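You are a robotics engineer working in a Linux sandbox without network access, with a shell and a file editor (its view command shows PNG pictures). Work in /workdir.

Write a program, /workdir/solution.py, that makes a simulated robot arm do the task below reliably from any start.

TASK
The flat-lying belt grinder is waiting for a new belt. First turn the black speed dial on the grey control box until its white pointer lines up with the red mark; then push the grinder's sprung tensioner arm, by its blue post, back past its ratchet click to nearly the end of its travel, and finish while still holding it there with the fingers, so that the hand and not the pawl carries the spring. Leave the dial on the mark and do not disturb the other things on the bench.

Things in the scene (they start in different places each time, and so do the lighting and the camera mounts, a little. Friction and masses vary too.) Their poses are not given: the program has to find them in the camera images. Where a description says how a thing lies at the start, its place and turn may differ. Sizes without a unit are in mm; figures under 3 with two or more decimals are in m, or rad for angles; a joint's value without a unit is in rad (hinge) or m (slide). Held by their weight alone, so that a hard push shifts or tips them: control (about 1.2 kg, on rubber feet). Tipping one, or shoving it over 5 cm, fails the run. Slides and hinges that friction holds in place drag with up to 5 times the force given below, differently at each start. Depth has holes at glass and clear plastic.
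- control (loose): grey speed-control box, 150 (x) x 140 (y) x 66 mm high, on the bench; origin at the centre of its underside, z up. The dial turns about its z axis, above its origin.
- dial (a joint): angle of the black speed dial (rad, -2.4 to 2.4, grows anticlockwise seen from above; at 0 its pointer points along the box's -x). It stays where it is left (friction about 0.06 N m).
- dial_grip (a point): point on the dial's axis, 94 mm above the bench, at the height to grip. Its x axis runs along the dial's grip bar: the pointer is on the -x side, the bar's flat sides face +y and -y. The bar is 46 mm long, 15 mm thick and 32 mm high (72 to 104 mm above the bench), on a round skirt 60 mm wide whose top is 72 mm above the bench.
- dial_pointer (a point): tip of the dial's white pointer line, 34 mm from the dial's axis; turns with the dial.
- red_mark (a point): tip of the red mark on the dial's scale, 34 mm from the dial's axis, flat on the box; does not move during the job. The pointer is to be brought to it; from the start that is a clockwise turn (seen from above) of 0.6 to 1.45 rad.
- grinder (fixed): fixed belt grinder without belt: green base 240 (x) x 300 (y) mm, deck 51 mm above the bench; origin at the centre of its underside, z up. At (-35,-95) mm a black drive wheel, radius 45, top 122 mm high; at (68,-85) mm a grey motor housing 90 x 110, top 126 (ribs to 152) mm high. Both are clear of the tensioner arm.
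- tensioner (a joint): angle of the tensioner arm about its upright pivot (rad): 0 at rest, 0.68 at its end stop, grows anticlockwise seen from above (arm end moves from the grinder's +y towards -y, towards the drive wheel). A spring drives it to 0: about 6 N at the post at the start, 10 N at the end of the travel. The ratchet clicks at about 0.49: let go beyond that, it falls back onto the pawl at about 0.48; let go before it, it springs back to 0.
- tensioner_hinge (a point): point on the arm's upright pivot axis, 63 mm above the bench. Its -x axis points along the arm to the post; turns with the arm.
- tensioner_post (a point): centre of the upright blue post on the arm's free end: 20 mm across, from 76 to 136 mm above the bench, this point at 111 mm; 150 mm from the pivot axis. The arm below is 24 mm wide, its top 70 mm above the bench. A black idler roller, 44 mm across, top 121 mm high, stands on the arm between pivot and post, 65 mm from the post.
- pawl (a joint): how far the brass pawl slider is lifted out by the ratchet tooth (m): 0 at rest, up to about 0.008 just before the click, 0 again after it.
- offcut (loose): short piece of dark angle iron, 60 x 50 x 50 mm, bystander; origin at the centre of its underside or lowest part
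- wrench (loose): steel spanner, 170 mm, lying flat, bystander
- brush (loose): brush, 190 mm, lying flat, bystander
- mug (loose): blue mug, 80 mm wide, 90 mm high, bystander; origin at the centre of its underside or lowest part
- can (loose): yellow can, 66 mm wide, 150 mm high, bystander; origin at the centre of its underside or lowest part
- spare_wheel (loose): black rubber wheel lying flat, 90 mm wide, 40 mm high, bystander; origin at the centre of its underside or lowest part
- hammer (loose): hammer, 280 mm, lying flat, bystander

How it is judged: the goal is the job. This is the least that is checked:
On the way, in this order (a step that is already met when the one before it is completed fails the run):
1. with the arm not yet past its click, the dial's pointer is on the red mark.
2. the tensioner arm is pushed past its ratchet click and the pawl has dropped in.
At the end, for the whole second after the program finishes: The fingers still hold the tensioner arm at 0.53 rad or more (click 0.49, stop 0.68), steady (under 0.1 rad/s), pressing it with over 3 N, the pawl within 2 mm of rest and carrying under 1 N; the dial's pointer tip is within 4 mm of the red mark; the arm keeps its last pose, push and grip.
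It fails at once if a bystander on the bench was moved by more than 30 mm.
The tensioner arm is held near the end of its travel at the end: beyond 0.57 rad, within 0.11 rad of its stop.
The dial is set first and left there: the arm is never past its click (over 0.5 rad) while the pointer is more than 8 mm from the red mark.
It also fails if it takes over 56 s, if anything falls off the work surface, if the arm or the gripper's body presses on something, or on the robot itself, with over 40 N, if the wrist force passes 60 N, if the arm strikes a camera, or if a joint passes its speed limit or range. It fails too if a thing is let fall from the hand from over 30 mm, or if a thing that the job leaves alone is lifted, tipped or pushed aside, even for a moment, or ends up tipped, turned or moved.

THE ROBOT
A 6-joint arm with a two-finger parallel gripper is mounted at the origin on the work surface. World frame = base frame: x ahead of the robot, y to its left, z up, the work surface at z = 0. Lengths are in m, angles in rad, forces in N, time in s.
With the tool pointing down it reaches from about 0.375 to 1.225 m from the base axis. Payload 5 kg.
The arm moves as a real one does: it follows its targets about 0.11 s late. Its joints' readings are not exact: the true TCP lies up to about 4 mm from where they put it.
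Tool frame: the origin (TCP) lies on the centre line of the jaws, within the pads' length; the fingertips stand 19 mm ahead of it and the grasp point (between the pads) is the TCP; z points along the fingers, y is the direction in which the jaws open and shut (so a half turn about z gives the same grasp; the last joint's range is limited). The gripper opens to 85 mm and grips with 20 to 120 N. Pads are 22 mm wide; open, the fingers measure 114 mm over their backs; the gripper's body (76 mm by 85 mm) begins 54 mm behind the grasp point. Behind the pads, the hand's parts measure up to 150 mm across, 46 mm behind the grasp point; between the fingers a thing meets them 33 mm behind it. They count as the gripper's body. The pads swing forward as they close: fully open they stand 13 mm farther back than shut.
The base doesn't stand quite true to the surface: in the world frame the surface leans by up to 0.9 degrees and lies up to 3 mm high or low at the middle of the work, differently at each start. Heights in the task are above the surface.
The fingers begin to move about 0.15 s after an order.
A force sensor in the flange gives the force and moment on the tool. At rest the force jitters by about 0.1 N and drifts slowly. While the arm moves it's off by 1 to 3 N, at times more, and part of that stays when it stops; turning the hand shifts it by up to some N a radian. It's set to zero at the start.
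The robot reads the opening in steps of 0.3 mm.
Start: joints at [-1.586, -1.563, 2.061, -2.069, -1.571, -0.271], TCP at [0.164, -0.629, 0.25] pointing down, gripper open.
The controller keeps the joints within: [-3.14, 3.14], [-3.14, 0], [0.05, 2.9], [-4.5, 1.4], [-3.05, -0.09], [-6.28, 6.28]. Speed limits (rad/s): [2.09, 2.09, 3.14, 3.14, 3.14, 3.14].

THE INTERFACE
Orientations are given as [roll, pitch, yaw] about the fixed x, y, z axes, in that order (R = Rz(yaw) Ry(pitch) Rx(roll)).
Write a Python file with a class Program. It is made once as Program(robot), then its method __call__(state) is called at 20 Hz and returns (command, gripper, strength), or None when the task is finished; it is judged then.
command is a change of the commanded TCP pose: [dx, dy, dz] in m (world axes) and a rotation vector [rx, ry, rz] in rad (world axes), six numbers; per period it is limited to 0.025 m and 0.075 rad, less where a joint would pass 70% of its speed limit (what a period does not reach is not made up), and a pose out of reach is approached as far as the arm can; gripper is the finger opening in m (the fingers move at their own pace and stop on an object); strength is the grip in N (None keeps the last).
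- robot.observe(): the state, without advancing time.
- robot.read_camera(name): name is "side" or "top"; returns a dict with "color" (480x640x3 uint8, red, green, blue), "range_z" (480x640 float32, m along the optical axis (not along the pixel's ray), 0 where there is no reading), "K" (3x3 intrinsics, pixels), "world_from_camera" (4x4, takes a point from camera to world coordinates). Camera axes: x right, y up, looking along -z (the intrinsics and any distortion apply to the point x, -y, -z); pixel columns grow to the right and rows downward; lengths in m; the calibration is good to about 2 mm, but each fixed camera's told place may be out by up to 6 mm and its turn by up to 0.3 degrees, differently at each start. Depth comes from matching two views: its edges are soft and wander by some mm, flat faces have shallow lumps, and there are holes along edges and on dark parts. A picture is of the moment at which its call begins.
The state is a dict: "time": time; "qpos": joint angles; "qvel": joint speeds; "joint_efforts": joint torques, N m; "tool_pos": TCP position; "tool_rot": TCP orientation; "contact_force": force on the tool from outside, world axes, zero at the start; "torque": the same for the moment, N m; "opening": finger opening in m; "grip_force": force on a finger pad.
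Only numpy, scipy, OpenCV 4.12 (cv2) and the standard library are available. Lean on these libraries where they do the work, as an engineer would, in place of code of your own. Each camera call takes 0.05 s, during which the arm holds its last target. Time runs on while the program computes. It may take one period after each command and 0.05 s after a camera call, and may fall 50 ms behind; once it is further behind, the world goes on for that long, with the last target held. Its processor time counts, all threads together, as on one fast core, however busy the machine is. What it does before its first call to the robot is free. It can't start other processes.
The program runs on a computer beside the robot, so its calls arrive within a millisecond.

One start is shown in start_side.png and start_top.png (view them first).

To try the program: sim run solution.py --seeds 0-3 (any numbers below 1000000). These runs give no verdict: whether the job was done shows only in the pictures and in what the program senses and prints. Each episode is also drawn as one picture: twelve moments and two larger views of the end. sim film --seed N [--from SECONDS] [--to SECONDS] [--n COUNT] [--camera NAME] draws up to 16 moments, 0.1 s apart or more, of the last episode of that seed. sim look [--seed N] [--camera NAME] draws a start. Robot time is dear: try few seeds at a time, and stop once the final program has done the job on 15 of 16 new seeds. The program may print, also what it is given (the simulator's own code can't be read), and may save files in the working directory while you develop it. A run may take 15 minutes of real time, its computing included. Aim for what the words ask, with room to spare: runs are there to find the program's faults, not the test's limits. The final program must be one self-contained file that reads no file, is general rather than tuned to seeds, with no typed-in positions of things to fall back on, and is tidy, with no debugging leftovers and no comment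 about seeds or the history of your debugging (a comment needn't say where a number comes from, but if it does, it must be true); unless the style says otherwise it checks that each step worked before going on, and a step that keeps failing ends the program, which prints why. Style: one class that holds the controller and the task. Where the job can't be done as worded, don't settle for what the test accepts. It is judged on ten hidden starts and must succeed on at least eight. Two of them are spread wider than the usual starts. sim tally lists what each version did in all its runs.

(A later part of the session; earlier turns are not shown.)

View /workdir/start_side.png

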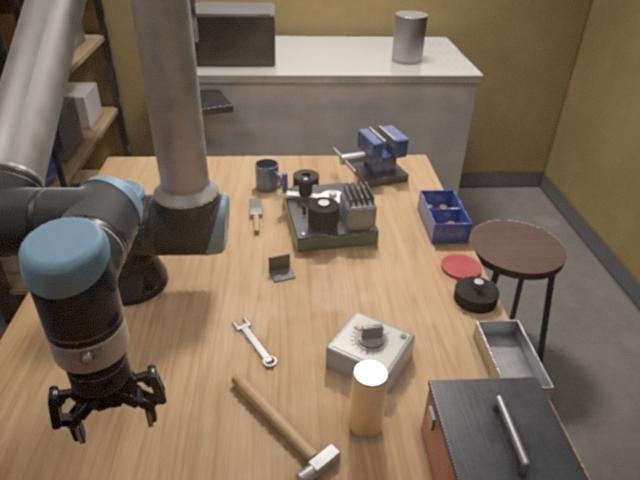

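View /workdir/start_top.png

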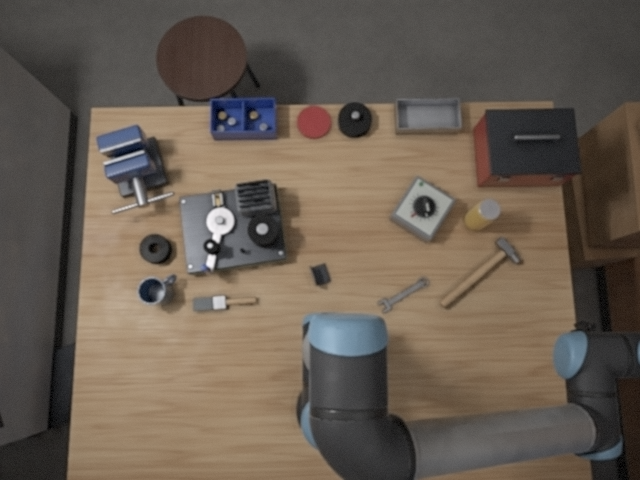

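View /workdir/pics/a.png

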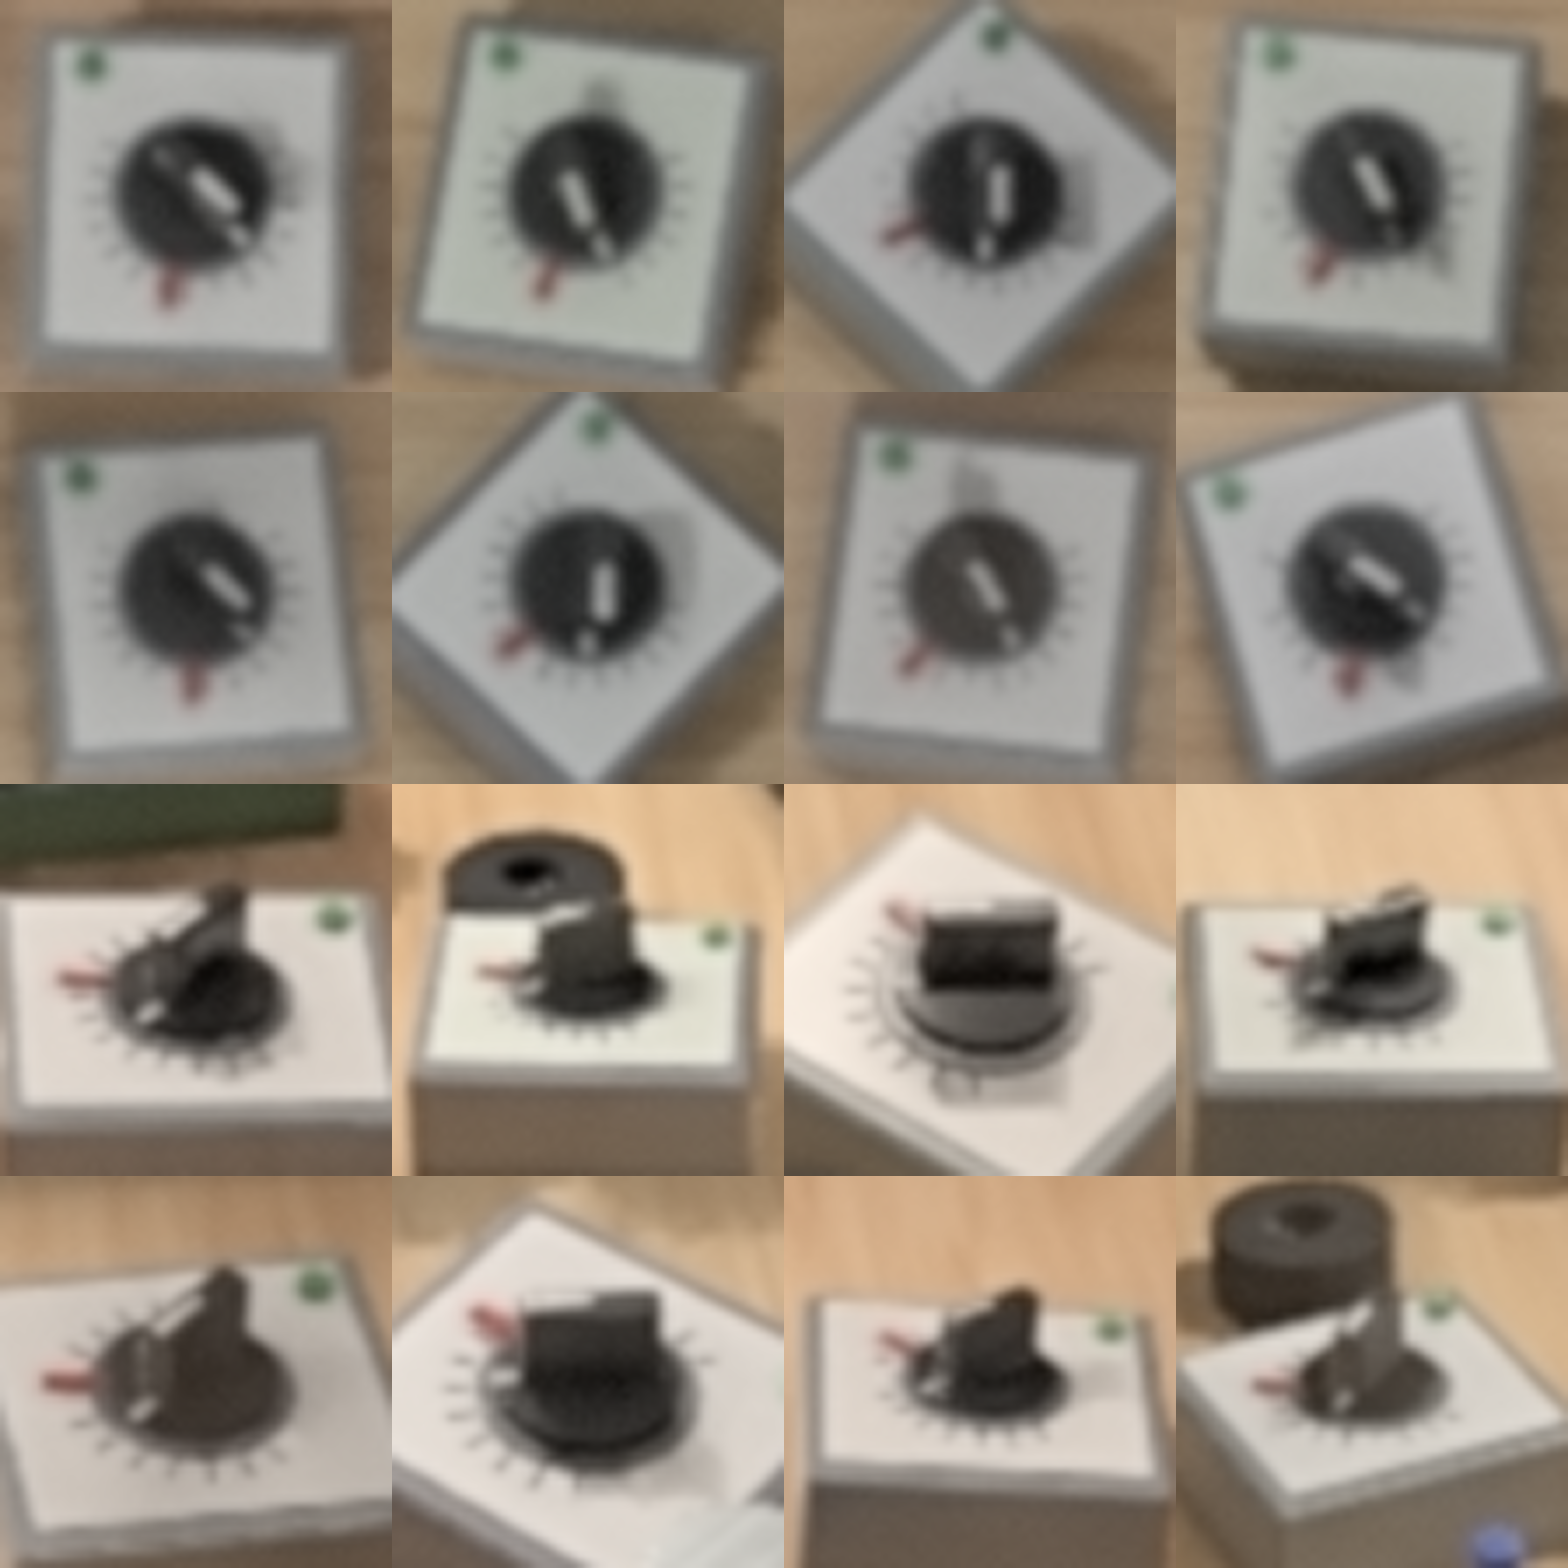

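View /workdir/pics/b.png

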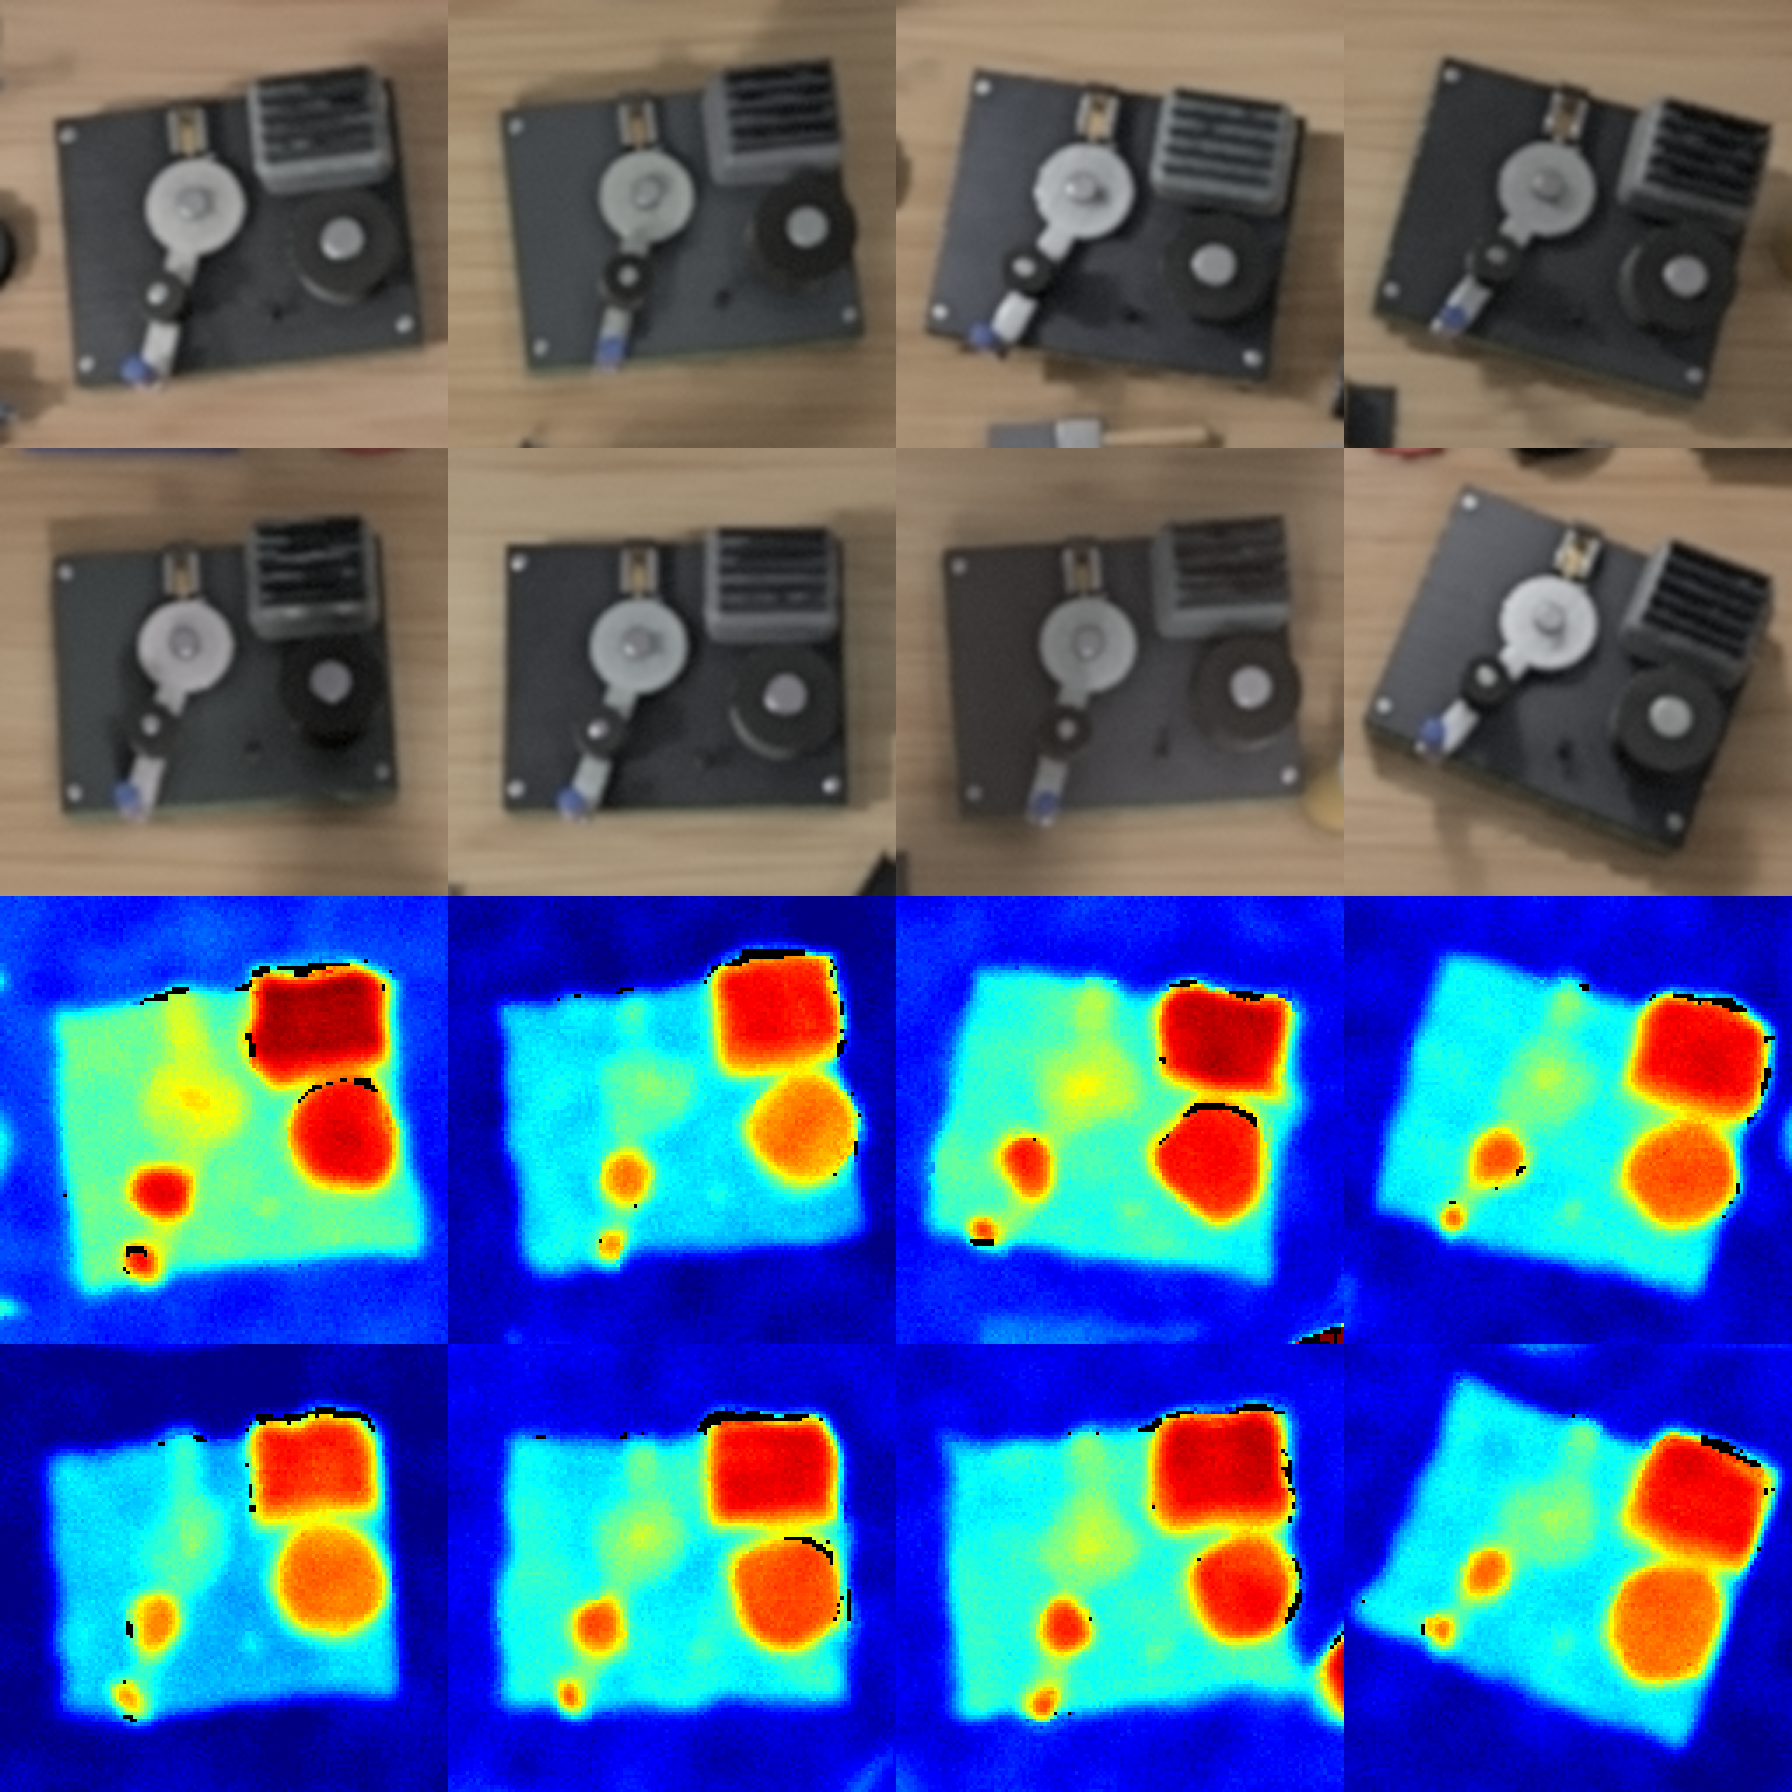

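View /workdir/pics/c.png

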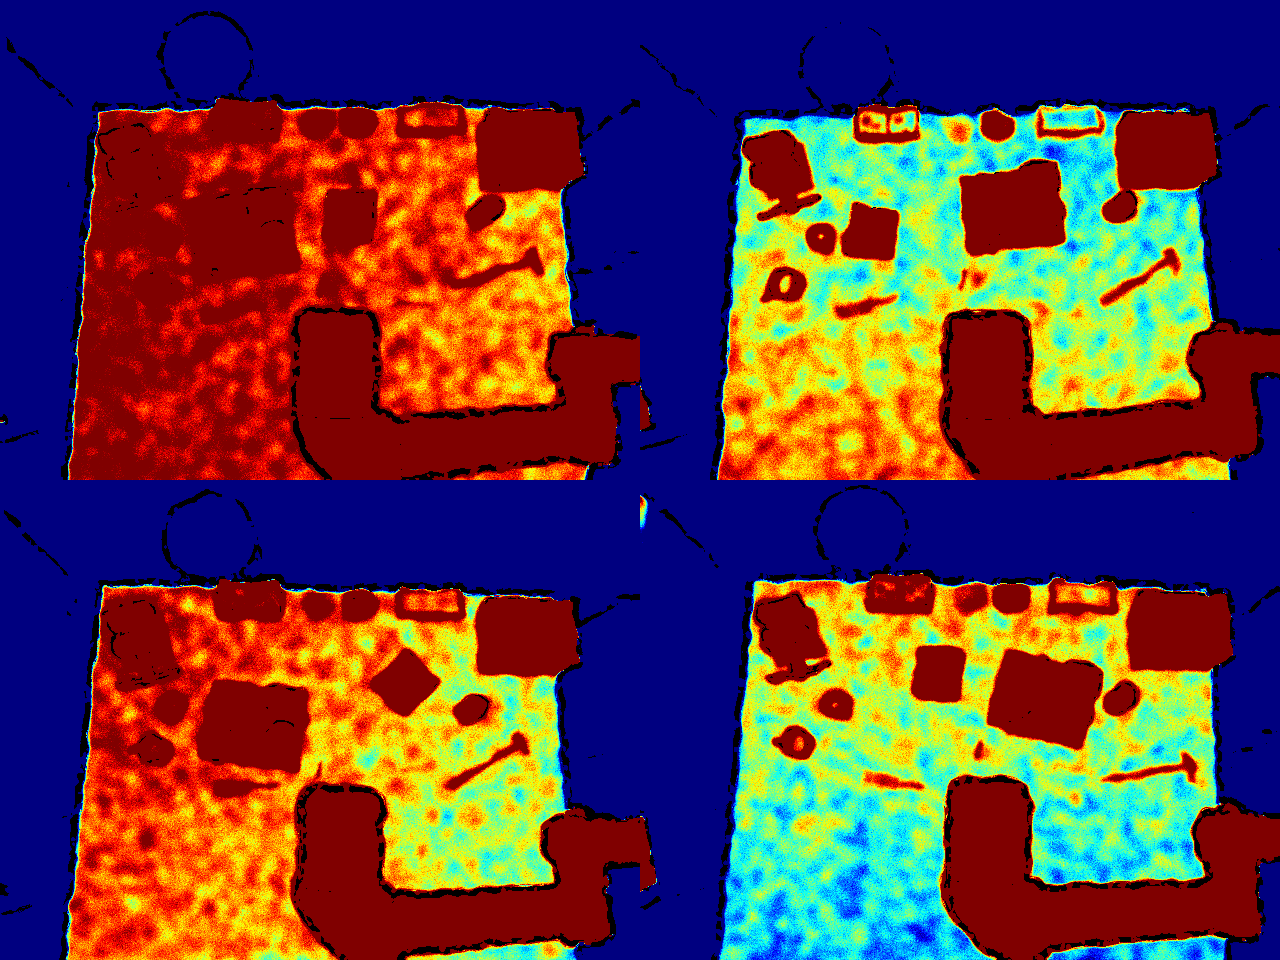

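```bash
cd /workdir; cat > solution.py <<'E'
"""Set the grinder's speed dial to its red mark, then push back and hold the tensioner.

Depth from the top camera finds the control box and the grinder roughly, its colour
picture gives the dial, mark, pivot and post, and touch removes the camera's offset.
"""
import cv2
import numpy as np
from scipy import ndimage, optimize
from scipy.spatial.transform import Rotation

PERIOD = 0.05
TIME_LIMIT = 56.0

# Sizes of the things; heights are above the bench.
BOX_SIZE, BOX_TOP = (0.150, 0.140), 0.066
SKIRT_RADIUS, SKIRT_TOP = 0.030, 0.072
BAR_LENGTH, BAR_THICKNESS, BAR_TOP = 0.046, 0.015, 0.104
DECK_SIZE, DECK_TOP = (0.240, 0.300), 0.051
RATCHET_RADIUS, ARM_TOP = 0.040, 0.070
ARM_LENGTH, POST_WIDTH, POST_TOP = 0.150, 0.020, 0.136

# The plan.
TRAVEL_HEIGHT = 0.25
DIAL_GRIP_HEIGHT = 0.101
POST_GRIP_HEIGHT = 0.118
FULL_OPENING = 0.085
DIAL_TOLERANCE = 0.07
DIAL_TRIES = 3
HOLD_ANGLE = 0.63
HOLD_RANGE = (0.59, 0.67)
TOUCH_FORCE = 1.0

# The height map covers the arm's reach.
MAP_CELL = 0.008
MAP_ORIGIN = np.array([0.1, -1.0])
MAP_SHAPE = (140, 250)


class Failure(Exception):
    """A step did not work."""


def wrap(angle, period=2 * np.pi):
    return (angle + period / 2) % period - period / 2


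def heading(angle):
    return np.stack([np.cos(angle), np.sin(angle)], axis=-1)


def bearing(vector):
    return np.arctan2(vector[1], vector[0])


def polar_grid(centre, angles, radii):
    """Points about a centre, indexed [angle, radius]."""
    return centre + heading(angles)[:, None] * np.asarray(radii)[None, :, None]


def inside(x, y, size, margin=0.0):
    return (abs(x) < size[0] / 2 + margin) & (abs(y) < size[1] / 2 + margin)


def box_shape(x, y):
    """Heights of the control box in its own frame, and where they apply."""
    height = np.select([np.hypot(x, y) < BAR_THICKNESS, inside(x, y, BOX_SIZE)],
                       [BAR_TOP, BOX_TOP])
    return height, inside(x, y, BOX_SIZE, 0.025)


def grinder_shape(x, y):
    """Heights of the grinder's fixed parts in its own frame, and where they apply."""
    motor = inside(x - 0.068, y + 0.085, (0.090, 0.110))
    wheel = np.hypot(x + 0.035, y + 0.095) < 0.045
    height = np.select([motor, wheel, inside(x, y, DECK_SIZE)], [0.140, 0.122, DECK_TOP])
    return height, inside(x, y, DECK_SIZE, 0.025)


def ease(duration):
    """Share of a smooth move that is done after each period."""
    steps = max(int(np.ceil(duration / PERIOD)), 4)
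    t = np.arange(1, steps + 1) / steps
    return t * t * (3 - 2 * t)


class Program:
    """Controller and task. Steps are generators that yield once per period."""

    def __init__(self, robot):
        self.robot = robot
        self.state = robot.observe()
        self.target = self.pose          # x, y, z, yaw; the tool always points down
        self.sent = self.pose
        self.opening = FULL_OPENING
        self.strength = 20.0
        self.steps = self.task()

    def __call__(self, state):
        self.state = state
        try:
            if state["time"] > TIME_LIMIT - 1.5:
                raise Failure("out of time")
            next(self.steps)
        except StopIteration:
            return None
        except Failure as reason:
            print(f"Stopped: {reason}")
            return None
        dx, dy, dz, dyaw = self.target - self.sent
        self.sent = self.target.copy()
        return np.array([dx, dy, dz, 0.0, 0.0, wrap(dyaw)]), self.opening, self.strength

    # ---------------------------------------------------------------- task

    def task(self):
        (dial, pointer, mark), (pivot, rest) = self.survey()
        post = pivot + ARM_LENGTH * heading(rest)
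        offset = (yield from self.feel_for_dial(dial, pointer)) - dial
        for attempt in range(DIAL_TRIES):
            if attempt:
                yield from self.approach(dial + offset, DIAL_GRIP_HEIGHT, pointer, 0.045)
            offset = (yield from self.turn_dial(pointer, mark)) - dial
            yield from self.uncover(dial, post)
            seen, pointer, mark = self.read_dial(dial)
            offset, dial = offset + dial - seen, seen
            error = wrap(pointer - mark)
            print(f"Pointer seen {error:+.3f} rad from the mark")
            if abs(error) < DIAL_TOLERANCE:
                break
        else:
            raise Failure("the pointer does not come to the red mark")
        yield from self.grip_post(post + offset, rest)
        yield from self.push_tensioner(rest)

    def feel_for_dial(self, dial, pointer):
        """Centre the hand on the bar's length, then turn the jaws to its flat sides."""
        yield from self.approach(dial, DIAL_GRIP_HEIGHT, pointer + np.pi / 2, FULL_OPENING)
        yield from self.centre_jaws(BAR_LENGTH, "dial")
        yield from self.set_jaws(FULL_OPENING)
        yield from self.move(self.target + [0, 0, 0, np.pi / 2], guard=12.0)
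        return self.target[:2].copy()

    def turn_dial(self, pointer, mark):
        """Turn the bar from one bearing to the other; return where the hand felt it."""
        yield from self.set_jaws(min(self.opening, 0.050))
        yield from self.centre_jaws(BAR_THICKNESS, "dial")
        zero = yield from self.mean_force()
        yield from self.grip(BAR_THICKNESS, 60.0, "dial")
        start, turn = self.target[3], wrap(mark - pointer)
        for share in ease(0.5 + 2.0 * abs(turn)):
            self.target[3] = start + share * turn
            load = self.force - zero
            if np.linalg.norm(load) > 25.0:
                raise Failure("the dial binds")
            self.target[:2] += self.give_way(load[:2])
            yield
        yield from self.wait(0.4)
        if abs(self.state["opening"] - BAR_THICKNESS) > 0.004:
            raise Failure("the dial slipped in the fingers")
        felt = self.pose[:2]
        self.strength = 20.0
        yield from self.set_jaws(0.045)
        yield from self.rise()
        return felt

    def uncover(self, dial, post):
        """Swing towards the grinder until the top camera has a clear view of the dial."""
        side = np.sign(bearing(post) - bearing(dial))
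        scale = polar_grid(dial, np.linspace(-np.pi, np.pi, 36), np.linspace(0.01, 0.08, 8))
        for swing in (0.55, 0.75, 0.95):
            place = np.linalg.norm(post) * heading(bearing(dial) + side * swing)
            yield from self.move([*place, TRAVEL_HEIGHT, self.target[3]])
            self.look()
            heights = self.sample(self.cloud[..., 2], scale, BOX_TOP, order=0)
            if np.mean(heights < 0.2) > 0.9 and not np.any(heights > 0.2):
                return
        raise Failure("the dial stays hidden from the camera")

    def grip_post(self, post, rest):
        """Take the post with the pads facing along its path."""
        yield from self.approach(post, POST_GRIP_HEIGHT, rest, 0.055)
        yield from self.centre_jaws(POST_WIDTH, "post")
        self.unloaded = yield from self.mean_force()
        yield from self.grip(POST_WIDTH, 30.0, "post")

    def push_tensioner(self, rest):
        """Carry the post along its arc, past the click, and check that the hand holds it."""
        start = self.target.copy()
        pivot = start[:2] - ARM_LENGTH * heading(rest)
        radius = ARM_LENGTH
        for angle in HOLD_ANGLE * ease(4.0):
            outward = heading(rest + angle)
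            load = self.force - self.unloaded
            if np.linalg.norm(load) > 35.0:
                raise Failure(f"the tensioner jams at {angle:.2f} rad")
            radius += self.give_way(load[:2] @ outward)
            self.target[:2] = pivot + radius * outward
            self.target[2] += self.give_way(load[2])
            self.target[3] = start[3] + angle
            yield
        yield from self.wait(0.5)
        load = (yield from self.mean_force()) - self.unloaded
        angle = wrap(bearing(self.pose[:2] - pivot) - rest)
        spring = load[:2] @ heading(rest + angle - np.pi / 2)
        if abs(self.state["opening"] - POST_WIDTH) > 0.004 or spring < 4.0:
            raise Failure(f"the hand does not carry the spring ({spring:.1f} N)")
        if not HOLD_RANGE[0] < angle < HOLD_RANGE[1]:
            raise Failure(f"the tensioner ended at {angle:.2f} rad")
        print(f"Holding the tensioner at {angle:.3f} rad against {spring:.1f} N")

    # ---------------------------------------------------------------- control

    @property
    def pose(self):
        return np.append(self.state["tool_pos"], self.state["tool_rot"][2])

    @property
    def force(self):
        return np.array(self.state["contact_force"])

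    @staticmethod
    def give_way(load):
        """Step of one period that yields to a load beyond the sensor's error in motion."""
        return 0.001 * PERIOD * (load - np.clip(load, -2.0, 2.0))

    def wait(self, duration):
        for _ in range(round(duration / PERIOD)):
            yield

    def mean_force(self):
        readings = []
        for _ in range(4):
            yield
            readings.append(self.force)
        return np.mean(readings, axis=0)

    def move(self, goal, speed=0.28, guard=25.0):
        """Move round the base to a pose; stop if the force changes by more than guard."""
        def cylindrical(pose):
            return np.array([np.hypot(*pose[:2]), bearing(pose), pose[2], pose[3]])

        start = cylindrical(self.target)
        change = cylindrical(goal) - start
        change[3] = wrap(change[3])
        length = np.linalg.norm(change[:3] * [1, start[0] + max(change[0], 0), 1])
        zero = self.force
        for share in ease(max(length / speed, 2 * np.sqrt(length), abs(change[3]) / 0.9)):
            radius, angle, z, yaw = start + share * change
            self.target = np.array([*radius * heading(angle), z, yaw])
            if np.linalg.norm(self.force - zero) > guard:
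                self.target = self.pose
                yield
                raise Failure("the hand ran into something")
            yield
        yield from self.wait(0.3)
        if np.linalg.norm((self.pose - self.target)[:3]) > 0.004:
            raise Failure("the arm does not reach its target")

    def rise(self):
        yield from self.move([*self.target[:2], TRAVEL_HEIGHT, self.target[3]])

    def approach(self, place, height, yaw, opening):
        """Come down on a place with the tool's x axis along yaw, either way round."""
        self.opening = opening
        yaw = self.target[3] + wrap(yaw - self.target[3], np.pi)
        z = self.bench(place) + height
        yield from self.move([*place, TRAVEL_HEIGHT, yaw])
        yield from self.move([*place, z, yaw], speed=0.1, guard=12.0)

    def set_jaws(self, opening):
        self.opening = opening
        for _ in range(40):
            yield
            if abs(self.state["opening"] - opening) < 0.002:
                return
        raise Failure("the fingers are blocked")

    def centre_jaws(self, width, name):
        """Close slowly until one finger touches a thing of known width; centre on it."""
        across = heading(self.target[3] + np.pi / 2)
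        zero = yield from self.mean_force()
        while True:
            push = (self.force - zero)[:2] @ across
            gap = self.state["opening"] - width
            if abs(push) > TOUCH_FORCE or (gap < 0.001 and self.state["grip_force"] > 2.0):
                break
            if gap < -0.004:
                raise Failure(f"the fingers do not find the {name}")
            self.opening -= 0.010 * PERIOD
            yield
        self.opening = self.state["opening"] + 0.004
        yield from self.move(self.target + [*np.sign(push) * max(gap, 0) / 2 * across, 0, 0])

    def grip(self, width, strength, name):
        self.strength = strength
        yield from self.set_jaws(width + 0.004)
        for self.opening in np.linspace(width + 0.003, width - 0.004, 8):
            yield
        self.opening = 0.0
        yield from self.wait(0.5)
        if abs(self.state["opening"] - width) > 0.004 or self.state["grip_force"] < 5.0:
            raise Failure(f"no hold on the {name}")

    # ---------------------------------------------------------------- vision

    def survey(self):
        """Find the dial and the tensioner, looking again if a picture will not do."""
        for _ in range(3):
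            try:
                self.look()
                self.fit_bench()
                heights = self.height_map()
                box, _ = self.find_shape(heights, box_shape, np.pi, "control box")
                grinder = self.find_shape(heights, grinder_shape, 2 * np.pi, "grinder")
                return self.read_dial(box), self.read_tensioner(*grinder)
            except Failure as reason:
                last = reason
        raise last

    def look(self):
        """Average a few top pictures into a colour image and a point cloud."""
        frames = [self.robot.read_camera("top") for _ in range(4)]
        self.K, self.camera = frames[0]["K"], frames[0]["world_from_camera"]
        self.color = np.mean([f["color"] for f in frames], axis=0, dtype=np.float32)
        self.grey = cv2.cvtColor(self.color, cv2.COLOR_RGB2GRAY)
        ranges = np.array([f["range_z"] for f in frames])
        count = np.count_nonzero(ranges, axis=0)
        depth = np.where(count, ranges.sum(axis=0) / np.maximum(count, 1), np.nan)
        v, u = np.indices(depth.shape)
        (fx, _, cx), (_, fy, cy), _ = self.K
        points = np.stack([(u - cx) / fx * depth, (cy - v) / fy * depth, -depth], axis=-1)
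        self.cloud = cv2.transform(points, self.camera[:3])

    def fit_bench(self):
        """Fit the bench's plane. Only its lean is trusted: the depth has an offset."""
        points = self.cloud[::6, ::6].reshape(-1, 3)
        points = points[(abs(points[:, 2]) < 0.04) & (points[:, 0] > 0.25)]
        if len(points) < 200:
            raise Failure("the bench is not in view")
        self.middle = points[:, :2].mean(axis=0)
        terms = np.column_stack([points[:, :2] - self.middle, np.ones(len(points))])
        plane = optimize.least_squares(lambda p: terms @ p - points[:, 2], np.zeros(3),
                                       loss="cauchy", f_scale=0.004).x
        self.lean, self.depth_offset = plane[:2], plane[2]

    def bench(self, places):
        return (places - self.middle) @ self.lean

    def sample(self, image, places, height, order=1):
        """Image values at places (x, y) that lie at a height above the bench."""
        points = np.concatenate([places, (self.bench(places) + height)[..., None]], axis=-1)
        local = (points - self.camera[:3, 3]) @ self.camera[:3, :3] * [1, -1, -1]
        u, v, w = np.moveaxis(local @ self.K.T, -1, 0)
        return ndimage.map_coordinates(image, [v / w, u / w], order=order, mode="nearest")

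    def height_map(self):
        """Heights above the bench seen from straight above; NaN where nothing is seen."""
        points = self.cloud[abs(self.cloud[..., 2]) < 0.25]
        heights = points[:, 2] - self.bench(points[:, :2]) - self.depth_offset
        cells = np.rint((points[:, :2] - MAP_ORIGIN) / MAP_CELL).astype(int)
        index = np.ravel_multi_index(cells.T, MAP_SHAPE, mode="clip")
        count = np.bincount(index, minlength=np.prod(MAP_SHAPE))
        total = np.bincount(index, heights, minlength=count.size)
        return (total / np.maximum(count, 1)).reshape(MAP_SHAPE).astype(np.float32)

    @staticmethod
    def find_shape(heights, shape, symmetry, name):
        """Place and turn at which a shape fits the height map best."""
        half = 28
        x, y = np.mgrid[-half:half + 1, -half:half + 1] * MAP_CELL
        squares = heights ** 2
        fits = []
        for yaw in np.arange(0, symmetry, np.pi / 24):
            c, s = heading(yaw)
            model, mask = (a.astype(np.float32) for a in shape(c * x + s * y, c * y - s * x))
            misfit = (cv2.filter2D(squares, -1, mask) - 2 * cv2.filter2D(heights, -1, model)
                      + np.sum(model ** 2)) / np.sum(model ** 2)
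            least, _, (column, row), _ = cv2.minMaxLoc(misfit)
            fits.append((least, row, column, yaw))
        least, row, column, yaw = min(fits)
        if least > 0.35:
            raise Failure(f"the {name} is not found")
        return MAP_ORIGIN + MAP_CELL * np.array([row, column]), yaw

    def find_disc(self, near, reach, radius, height, sign, name):
        """Centre of a disc that is brighter (sign 1) or darker (-1) than its surround."""
        angles = np.linspace(-np.pi, np.pi, 48, endpoint=False)
        places = near + np.mgrid[-reach:reach:0.003, -reach:reach:0.003].reshape(2, -1).T
        rims = polar_grid(places[:, None, None], angles, [radius - 0.004, radius + 0.004])
        shades = np.log1p(self.sample(self.grey, rims, height))
        contrast = np.percentile(sign * (shades[..., 0] - shades[..., 1]), 30, axis=1)
        if contrast.max() < 0.15:
            raise Failure(f"the {name} is not found")
        centre = places[contrast.argmax()]
        radii = radius + np.linspace(-0.008, 0.008, 65)
        for _ in range(2):
            rays = polar_grid(centre, angles, radii)
            slope = ndimage.gaussian_filter1d(self.sample(self.grey, rays, height), 6,
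                                              order=1, mode="nearest")
            edge = rays[np.arange(len(angles)), np.argmin(sign * slope, axis=1)]
            centre = optimize.least_squares(
                lambda p: np.linalg.norm(edge - p[:2], axis=1) - p[2], [*centre, radius],
                loss="cauchy", f_scale=0.0006).x[:2]
        return centre

    @staticmethod
    def find_peak(angles, profile, least, name):
        """Bearing of the middle of the highest peak in a profile round a circle."""
        profile = profile - np.median(profile)
        if profile.max() < least:
            raise Failure(f"the {name} is not seen")
        near = abs(wrap(angles - angles[profile.argmax()])) < 0.5
        return bearing((near * np.maximum(profile - profile.max() / 2, 0)) @ heading(angles))

    def read_dial(self, near):
        """The dial's axis and the bearings of its pointer and of the red mark."""
        centre = self.find_disc(near, 0.03, SKIRT_RADIUS, (BOX_TOP + SKIRT_TOP) / 2, -1, "dial")
        angles = np.linspace(-np.pi, np.pi, 720, endpoint=False)

        def profile(image, inner, outer, height):
            rays = polar_grid(centre, angles, np.linspace(inner, outer, 12))
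            return self.sample(image, rays, height).mean(axis=1)

        red, green, _ = cv2.split(self.color)
        redness = (red - green) / (red + green + 10)
        mark = self.find_peak(angles, profile(redness, 0.036, 0.048, BOX_TOP), 0.04, "red mark")
        pointer = self.find_peak(angles, profile(self.grey, 0.008, 0.018, BAR_TOP), 20, "pointer")
        return centre, pointer, mark

    def read_tensioner(self, grinder, yaw):
        """The tensioner's pivot and the bearing from it to the blue post."""
        pivot = self.find_disc(grinder, 0.075, RATCHET_RADIUS, ARM_TOP, 1, "tensioner's pivot")
        angles = yaw + np.pi + np.linspace(-0.7, 0.4, 220)
        arc = polar_grid(pivot, angles, ARM_LENGTH + np.linspace(-0.006, 0.006, 5))
        red, green, blue = cv2.split(self.color)
        blueness = (blue - np.maximum(red, green)) / (blue + 10)
        profile = self.sample(np.maximum(blueness, 0), arc, POST_TOP - 0.01).mean(axis=1)
        return pivot, self.find_peak(angles, profile, 0.06, "blue post")
E
cat > tv.py <<'E'
import pickle,numpy as np,cv2,time,sys,glob
import solution as S
np.set_printoptions(precision=4,suppress=True)
class R:
    def __init__(s,d,n='top'): s.d=d;s.i=0;s.n=n
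    def observe(s): return s.d['st']
    def read_camera(s,n): s.i+=1; return s.d[s.n][s.i%4]
def ortho(p,c,h,half,n=300):
    g=np.linspace(half,-half,n);P=c+np.stack(np.meshgrid(g,g,indexing='ij'),-1)
    im=np.stack([p.sample(p.color[...,k],P,h,3) for k in(2,1,0)],-1).clip(0,255).astype('uint8').copy()
    return im,lambda q:tuple(int(round(v)) for v in ((half-(q-c))/(2*half)*(n-1))[::-1])
if __name__=='__main__':
  rows=[]
  for i in range(8):
    d=pickle.load(open(f'data/s{i}.pkl','rb'));p=S.Program(R(d));t=time.process_time()
    (c,po,m),(pv,rest)=p.survey();t=time.process_time()-t
    g,y=p.find_shape(p.height_map(),S.grinder_shape,2*np.pi,'')
    print(i,round(t,2),c,np.array([po,m,S.wrap(po-m)]),pv,round(S.wrap(rest-y-np.pi),3),p.lean,p.middle,round(p.depth_offset,4))
    a,f=ortho(p,c,.066,.06);cv2.line(a,f(c),f(c+.06*S.heading(m)),(0,255,0));cv2.circle(a,f(c),75,(0,255,0))
    b,f=ortho(p,c,.104,.06);cv2.line(b,f(c),f(c+.06*S.heading(po)),(0,0,255))
    e,f=ortho(p,pv,.07,.06);cv2.circle(e,f(pv),100,(0,255,0))
    q=pv+.15*S.heading(rest);h,f=ortho(p,q,.136,.06);cv2.circle(h,f(q),25,(0,255,0))
    rows.append(np.vstack([a,b,e,h]))
  cv2.imwrite('pics/a.png',cv2.resize(np.hstack(rows),None,fx=.8,fy=.8,interpolation=cv2.INTER_AREA))
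E
python3 tv.py
```

View /workdir/pics/a.png

```text
0 0.38 [ 0.5685 -0.0668] [-2.3716  2.883   1.0286] [0.5368 0.2846] -0.37 [0.0015 0.0097] [ 0.5652 -0.0116] 0.0161
1 0.36 [0.527  0.3083] [-2.8647  2.7234  0.6951] [ 0.6069 -0.0922] -0.392 [-0.0095  0.0032] [0.5585 0.038 ] -0.0002
2 0.37 [ 0.6248 -0.2398] [3.1271 2.0243 1.1028] [0.5094 0.2503] -0.354 [0.0058 0.0112] [0.5738 0.0031] 0.0108
3 0.35 [0.6224 0.1133] [-2.7049  2.6271  0.9512] [ 0.5777 -0.1829] -0.337 [0.0148 0.0008] [0.5702 0.0385] 0.0041
4 0.37 [ 0.5895 -0.2004] [-2.2844  3.1093  0.8895] [0.6199 0.1842] -0.41 [-0.0063 -0.0033] [0.559  0.0111] -0.0046
5 0.35 [ 0.5495 -0.2733] [3.1148 2.2109 0.9039] [0.5399 0.1429] -0.363 [0.0014 0.0127] [0.5721 0.015 ] 0.0048
6 0.35 [0.6772 0.1432] [-2.6075  2.4197  1.256 ] [ 0.5622 -0.1323] -0.276 [-0.0076 -0.002 ] [0.5621 0.0207] 0.0095
7 0.36 [0.5142 0.2289] [-2.0533  3.0134  1.2165] [ 0.6539 -0.0988] -0.319 [0.0132 0.0112] [0.5663 0.0226] 0.0019
```

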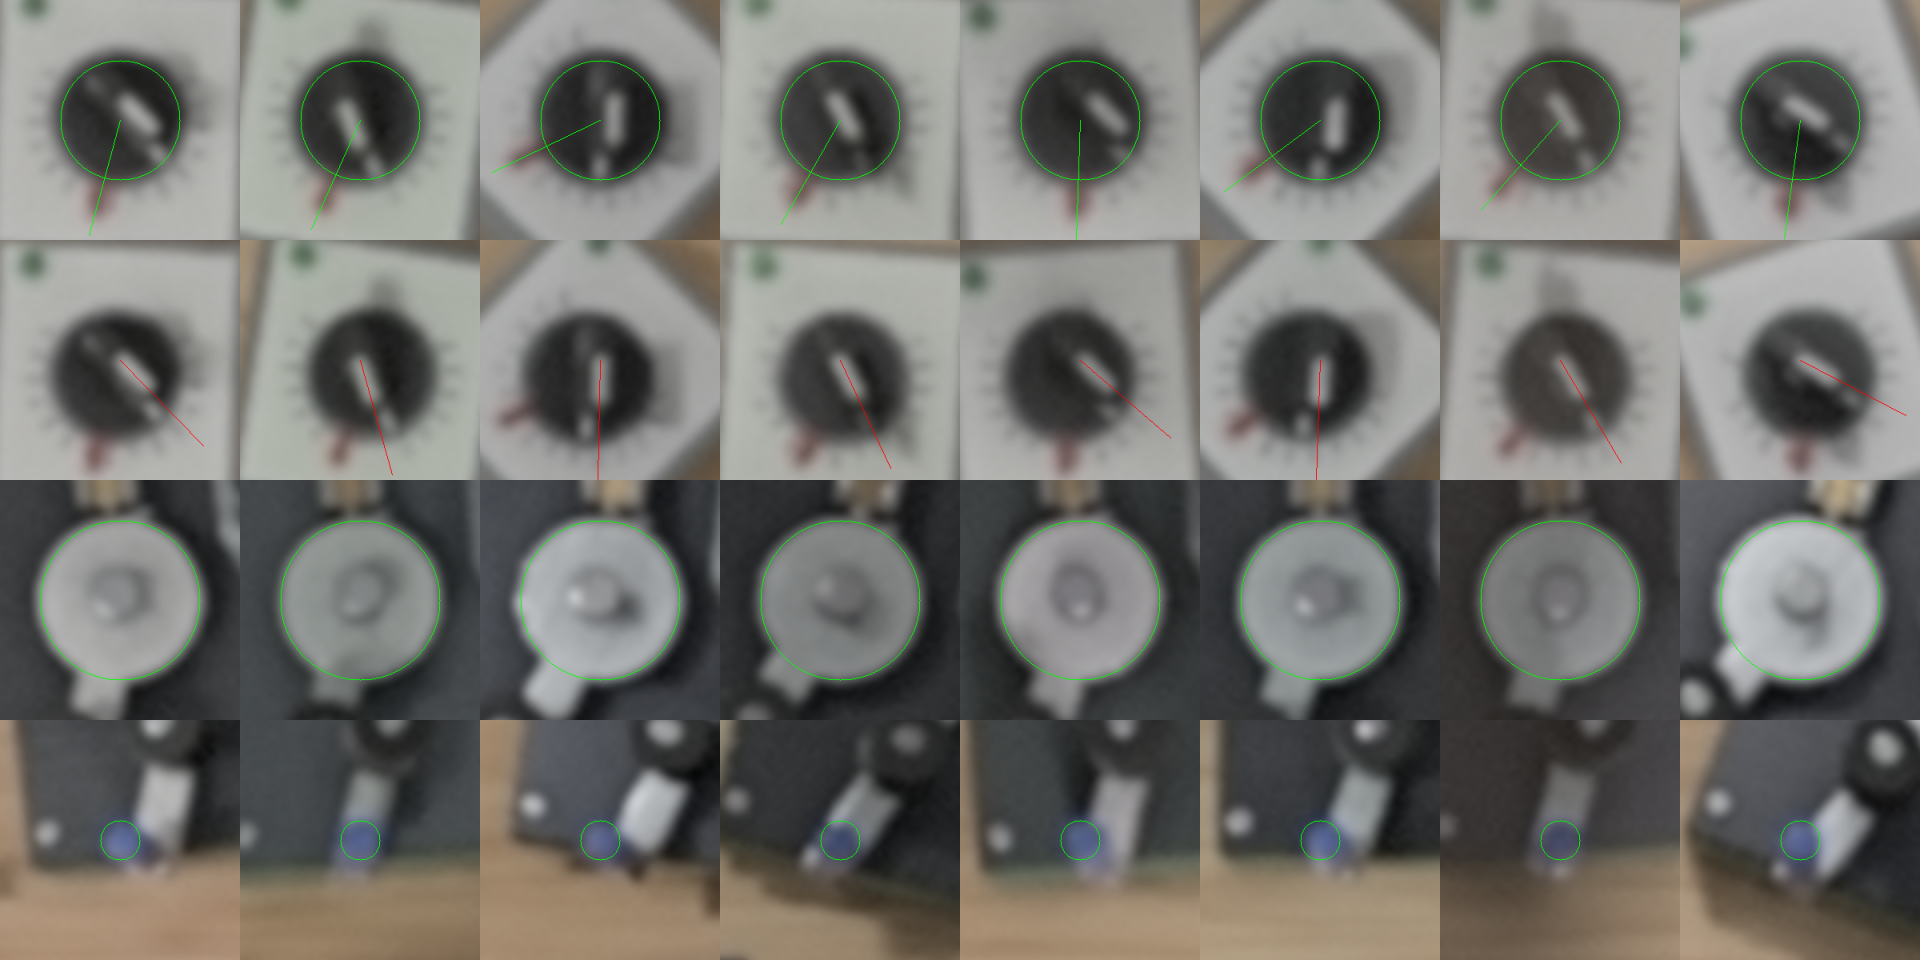

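```bash
cd /workdir; cat > tail.txt <<'E'


import pickle, sys
_P = Program
class Program(_P):
    def __init__(s, robot):
        s.log=[]; s.fr=[]; s.ev=[]
        class R:
            def observe(_): return robot.observe()
            def read_camera(_, n):
                f=robot.read_camera(n); s.fr.append(f); return f
        s.real=robot; s.side=[]
        super().__init__(R())
    def read_dial(s, near):
        r=super().read_dial(near); s.ev.append((len(s.fr),r)); s.side.append(s.real.read_camera('side')); return r
    def __call__(s, st):
        out=super().__call__(st)
        g=s.steps; names=[]
        while g is not None and hasattr(g,'gi_code'): names.append(g.gi_code.co_name); g=g.gi_yieldfrom
        s.log.append((dict(st),s.target.copy(),s.opening,'/'.join(names[1:])))
        if out is None:
            k=int(abs(s.camera[0,3])*1e7); print('KEY',k)
            pickle.dump(dict(log=s.log,fr=s.fr,ev=s.ev,side=s.side,end=s.real.read_camera('side')),open(f'data/r{k}.pkl','wb'))
        return out
E
cat > lg.py <<'E'
import pickle,sys,numpy as np
np.set_printoptions(precision=1,suppress=True,linewidth=200,floatmode='fixed')
d=pickle.load(open(f'data/r{sys.argv[1]}.pkl','rb'));n=int(sys.argv[2])
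for i,(s,t,o,nm) in enumerate(d['log']):
    if len(sys.argv)>3 and sys.argv[3] not in nm: continue
    if i%(n*5 if nm.endswith('move') else n)==0: print(f"{s['time']:.2f}",s['tool_pos']*1e3,f"{s['tool_rot'][2]:.3f}",(t[:3]-s['tool_pos'])*1e3,'F',s['contact_force'],f"{s['torque'][2]:.2f} o {o*1e3:.1f} {s['opening']*1e3:.1f} g {s['grip_force']:.1f}",nm)
E
cat solution.py tail.txt > dev.py; time sim run dev.py --seeds 0; python3 lg.py 2108683 3
```

```text
seed 0: ran (12.96 s, 0.26 s of it while the program computed)
  peaks (forces smoothed over 0.04 s; joint_speed as a share of its limit): {'wrist_N': 11.33, 'joint_speed': 0.42}
  printed:
    Stopped: the hand ran into something
    KEY 2108683
seed 0 drawn, picture: /workdir/pics/film_9_0.png
1 run
0.00 [ 164.5 -628.9  250.3] -1.315 [ 0.7  0.3 -0.0] F [0.0 0.0 0.0] 0.00 o 85.0 85.4 g 0.0 feel_for_dial/approach/move
1.26 [ 259.9 -584.3  250.3] -1.245 [40.6 25.4 -0.0] F [-2.2 -0.3 -0.2] -0.00 o 85.0 85.1 g 0.0 feel_for_dial/approach/move
2.01 [ 460.2 -402.6  250.2] -1.059 [32.2 51.0 -0.1] F [-1.7 -1.2  0.2] 0.01 o 85.0 85.1 g 0.0 feel_for_dial/approach/move
2.76 [ 559.9 -163.2  250.1] -0.872 [ 5.3 38.0 -0.0] F [-3.2  1.8 -1.6] 0.02 o 85.0 85.1 g 0.0 feel_for_dial/approach/move
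3.36 [568.5 -68.5 250.0] -0.802 [ 0.0  1.7 -0.0] F [-5.8 -0.7 -0.4] 0.01 o 85.0 84.9 g 0.0 feel_for_dial/approach/move/wait
3.51 [568.5 -66.9 250.0] -0.801 [-0.0  0.1 -0.0] F [-5.7 -0.5 -0.4] 0.02 o 85.0 85.1 g 0.0 feel_for_dial/approach/move/wait
4.26 [568.6 -66.8 204.8] -0.801 [ -0.1   0.1 -22.1] F [-4.9 -1.4  1.2] 0.01 o 85.0 85.1 g 0.0 feel_for_dial/approach/move
5.01 [568.4 -66.8 108.5] -0.801 [ 0.1 -0.0 -7.6] F [-4.9 -0.8 -0.2] 0.02 o 85.0 84.9 g 0.0 feel_for_dial/approach/move
5.16 [568.4 -66.7 101.6] -0.801 [ 0.1 -0.0 -1.2] F [-6.5 -0.9 -0.9] 0.02 o 85.0 84.9 g 0.0 feel_for_dial/approach/move/wait
5.31 [568.5 -66.8 100.5] -0.801 [ 0.0 -0.0 -0.0] F [-5.6 -0.5  0.1] 0.02 o 85.0 84.9 g 0.0 feel_for_dial/approach/move/wait
5.46 [568.5 -66.8 100.5] -0.801 [ 0.0 -0.0  0.0] F [-5.8 -0.8  0.4] 0.03 o 85.0 84.9 g 0.0 feel_for_dial/centre_jaws/mean_force
5.61 [568.5 -66.8 100.5] -0.801 [-0.0  0.0 -0.0] F [-5.5 -0.3  0.7] 0.02 o 84.5 84.9 g 0.0 feel_for_dial/centre_jaws
5.76 [568.5 -66.8 100.5] -0.801 [-0.0  0.0  0.0] F [-5.5 -0.5  0.3] 0.02 o 83.0 84.9 g 0.0 feel_for_dial/centre_jaws
5.91 [568.5 -66.8 100.5] -0.801 [-0.0  0.0 -0.0] F [-5.7 -0.2  0.3] 0.02 o 81.5 83.5 g 0.0 feel_for_dial/centre_jaws
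6.06 [568.5 -66.8 100.5] -0.801 [-0.0  0.0  0.0] F [-5.6 -0.4  0.5] 0.02 o 80.0 82.1 g 0.0 feel_for_dial/centre_jaws
6.21 [568.5 -66.8 100.5] -0.801 [-0.0  0.0 -0.0] F [-5.7 -0.4  0.3] 0.02 o 78.5 80.5 g 0.0 feel_for_dial/centre_jaws
6.36 [568.5 -66.8 100.5] -0.801 [-0.0  0.0 -0.0] F [-5.6 -0.5  0.2] 0.03 o 77.0 78.9 g 0.0 feel_for_dial/centre_jaws
6.51 [568.5 -66.8 100.5] -0.801 [-0.0  0.0 -0.0] F [-5.8 -0.6  0.5] 0.02 o 75.5 77.5 g 0.0 feel_for_dial/centre_jaws
6.66 [568.5 -66.8 100.5] -0.801 [-0.0  0.0 -0.0] F [-5.7 -0.2  0.6] 0.02 o 74.0 75.9 g 0.0 feel_for_dial/centre_jaws
6.81 [568.5 -66.8 100.5] -0.801 [-0.0  0.0 -0.0] F [-5.4 -0.7  0.3] 0.02 o 72.5 74.5 g 0.0 feel_for_dial/centre_jaws
6.96 [568.5 -66.8 100.5] -0.801 [-0.0  0.0 -0.0] F [-5.7 -0.3  0.2] 0.02 o 71.0 72.9 g 0.0 feel_for_dial/centre_jaws
7.11 [568.5 -66.8 100.5] -0.801 [-0.0  0.0 -0.0] F [-5.9 -0.2  0.3] 0.02 o 69.5 71.5 g 0.0 feel_for_dial/centre_jaws
7.26 [568.5 -66.8 100.5] -0.801 [-0.0  0.0  0.0] F [-5.9 -0.5  0.5] 0.02 o 68.0 69.9 g 0.0 feel_for_dial/centre_jaws
7.41 [568.5 -66.8 100.5] -0.801 [-0.0  0.0 -0.0] F [-5.9 -0.6  0.6] 0.02 o 66.5 68.5 g 0.0 feel_for_dial/centre_jaws
7.56 [568.5 -66.8 100.5] -0.801 [-0.0  0.0 -0.0] F [-5.5 -0.6  0.5] 0.02 o 65.0 66.9 g 0.0 feel_for_dial/centre_jaws
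7.71 [568.5 -66.8 100.5] -0.801 [0.0 0.0 0.0] F [-5.8 -0.4  0.5] 0.02 o 63.5 65.6 g 0.0 feel_for_dial/centre_jaws
7.86 [568.5 -66.8 100.5] -0.801 [-0.0  0.0  0.0] F [-5.7 -0.5  0.3] 0.02 o 62.0 63.9 g 0.0 feel_for_dial/centre_jaws
8.01 [568.5 -66.8 100.5] -0.801 [-0.0 -0.0 -0.0] F [-5.6 -0.4  0.6] 0.02 o 60.5 62.6 g 0.0 feel_for_dial/centre_jaws
8.16 [568.5 -66.8 100.5] -0.801 [-0.0 -0.0  0.0] F [-5.5 -0.4  0.5] 0.03 o 59.0 60.9 g 0.0 feel_for_dial/centre_jaws
8.31 [568.5 -66.8 100.5] -0.801 [-0.0  0.0  0.0] F [-5.7 -0.4  0.6] 0.02 o 57.5 59.6 g 0.0 feel_for_dial/centre_jaws
8.46 [568.5 -66.8 100.5] -0.801 [-0.0  0.0 -0.0] F [-5.4 -0.2  0.4] 0.02 o 56.0 57.9 g 0.0 feel_for_dial/centre_jaws
8.61 [568.5 -66.8 100.5] -0.801 [-0.0  0.0  0.0] F [-5.7 -0.5  0.5] 0.03 o 54.5 56.6 g 0.0 feel_for_dial/centre_jaws
8.76 [568.5 -66.8 100.5] -0.801 [-0.0 -0.0 -0.0] F [-5.5 -0.1  0.6] 0.02 o 53.0 54.9 g 0.0 feel_for_dial/centre_jaws
8.91 [568.5 -66.8 100.5] -0.801 [-0.0  0.0 -0.0] F [-5.6 -0.6  0.5] 0.02 o 51.5 53.6 g 0.0 feel_for_dial/centre_jaws
9.06 [568.5 -66.8 100.5] -0.801 [-0.0  0.0 -0.0] F [-5.6 -0.2  0.4] 0.02 o 50.0 52.0 g 0.0 feel_for_dial/centre_jaws
9.21 [568.5 -66.8 100.5] -0.801 [-0.0  0.0 -0.0] F [-5.8 -0.6  0.3] 0.03 o 48.5 50.6 g 0.0 feel_for_dial/centre_jaws
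9.51 [568.1 -67.4 100.6] -0.801 [-0.7 -0.5 -0.1] F [-11.0  -3.0   5.7] 0.01 o 53.0 47.6 g 2.9 feel_for_dial/centre_jaws/move
9.66 [567.6 -67.7 100.5] -0.801 [-0.1 -0.1 -0.0] F [-5.4 -0.8  0.2] 0.02 o 53.0 53.0 g 0.0 feel_for_dial/centre_jaws/move/wait
9.81 [567.5 -67.8 100.5] -0.801 [-0.0  0.0 -0.0] F [-5.6 -0.7  0.2] 0.03 o 53.0 53.0 g 0.0 feel_for_dial/centre_jaws/move/wait
9.96 [567.5 -67.8 100.5] -0.801 [-0.0  0.0 -0.0] F [-5.2 -0.7  0.3] 0.01 o 85.0 53.0 g 0.0 feel_for_dial/set_jaws
10.11 [567.4 -67.8 100.5] -0.801 [-0.0  0.0 -0.0] F [-5.8 -0.4  0.3] 0.03 o 85.0 65.8 g 0.0 feel_for_dial/set_jaws
10.26 [567.5 -67.8 100.5] -0.801 [-0.0  0.0 -0.0] F [-5.8 -0.3  0.4] 0.02 o 85.0 84.6 g 0.0 feel_for_dial/move
11.01 [567.5 -67.8 100.5] -0.315 [-0.0  0.0 -0.0] F [-9.6 -3.3  0.1] 0.06 o 85.0 84.9 g 0.0 feel_for_dial/move
11.61 [567.4 -67.8 100.5] 0.445 [-0.0  0.0 -0.0] F [-13.3 -10.7   0.4] 0.16 o 85.0 84.9 g 0.0 

real	0m16.568s
user	0m0.022s
sys	0m0.013s
```

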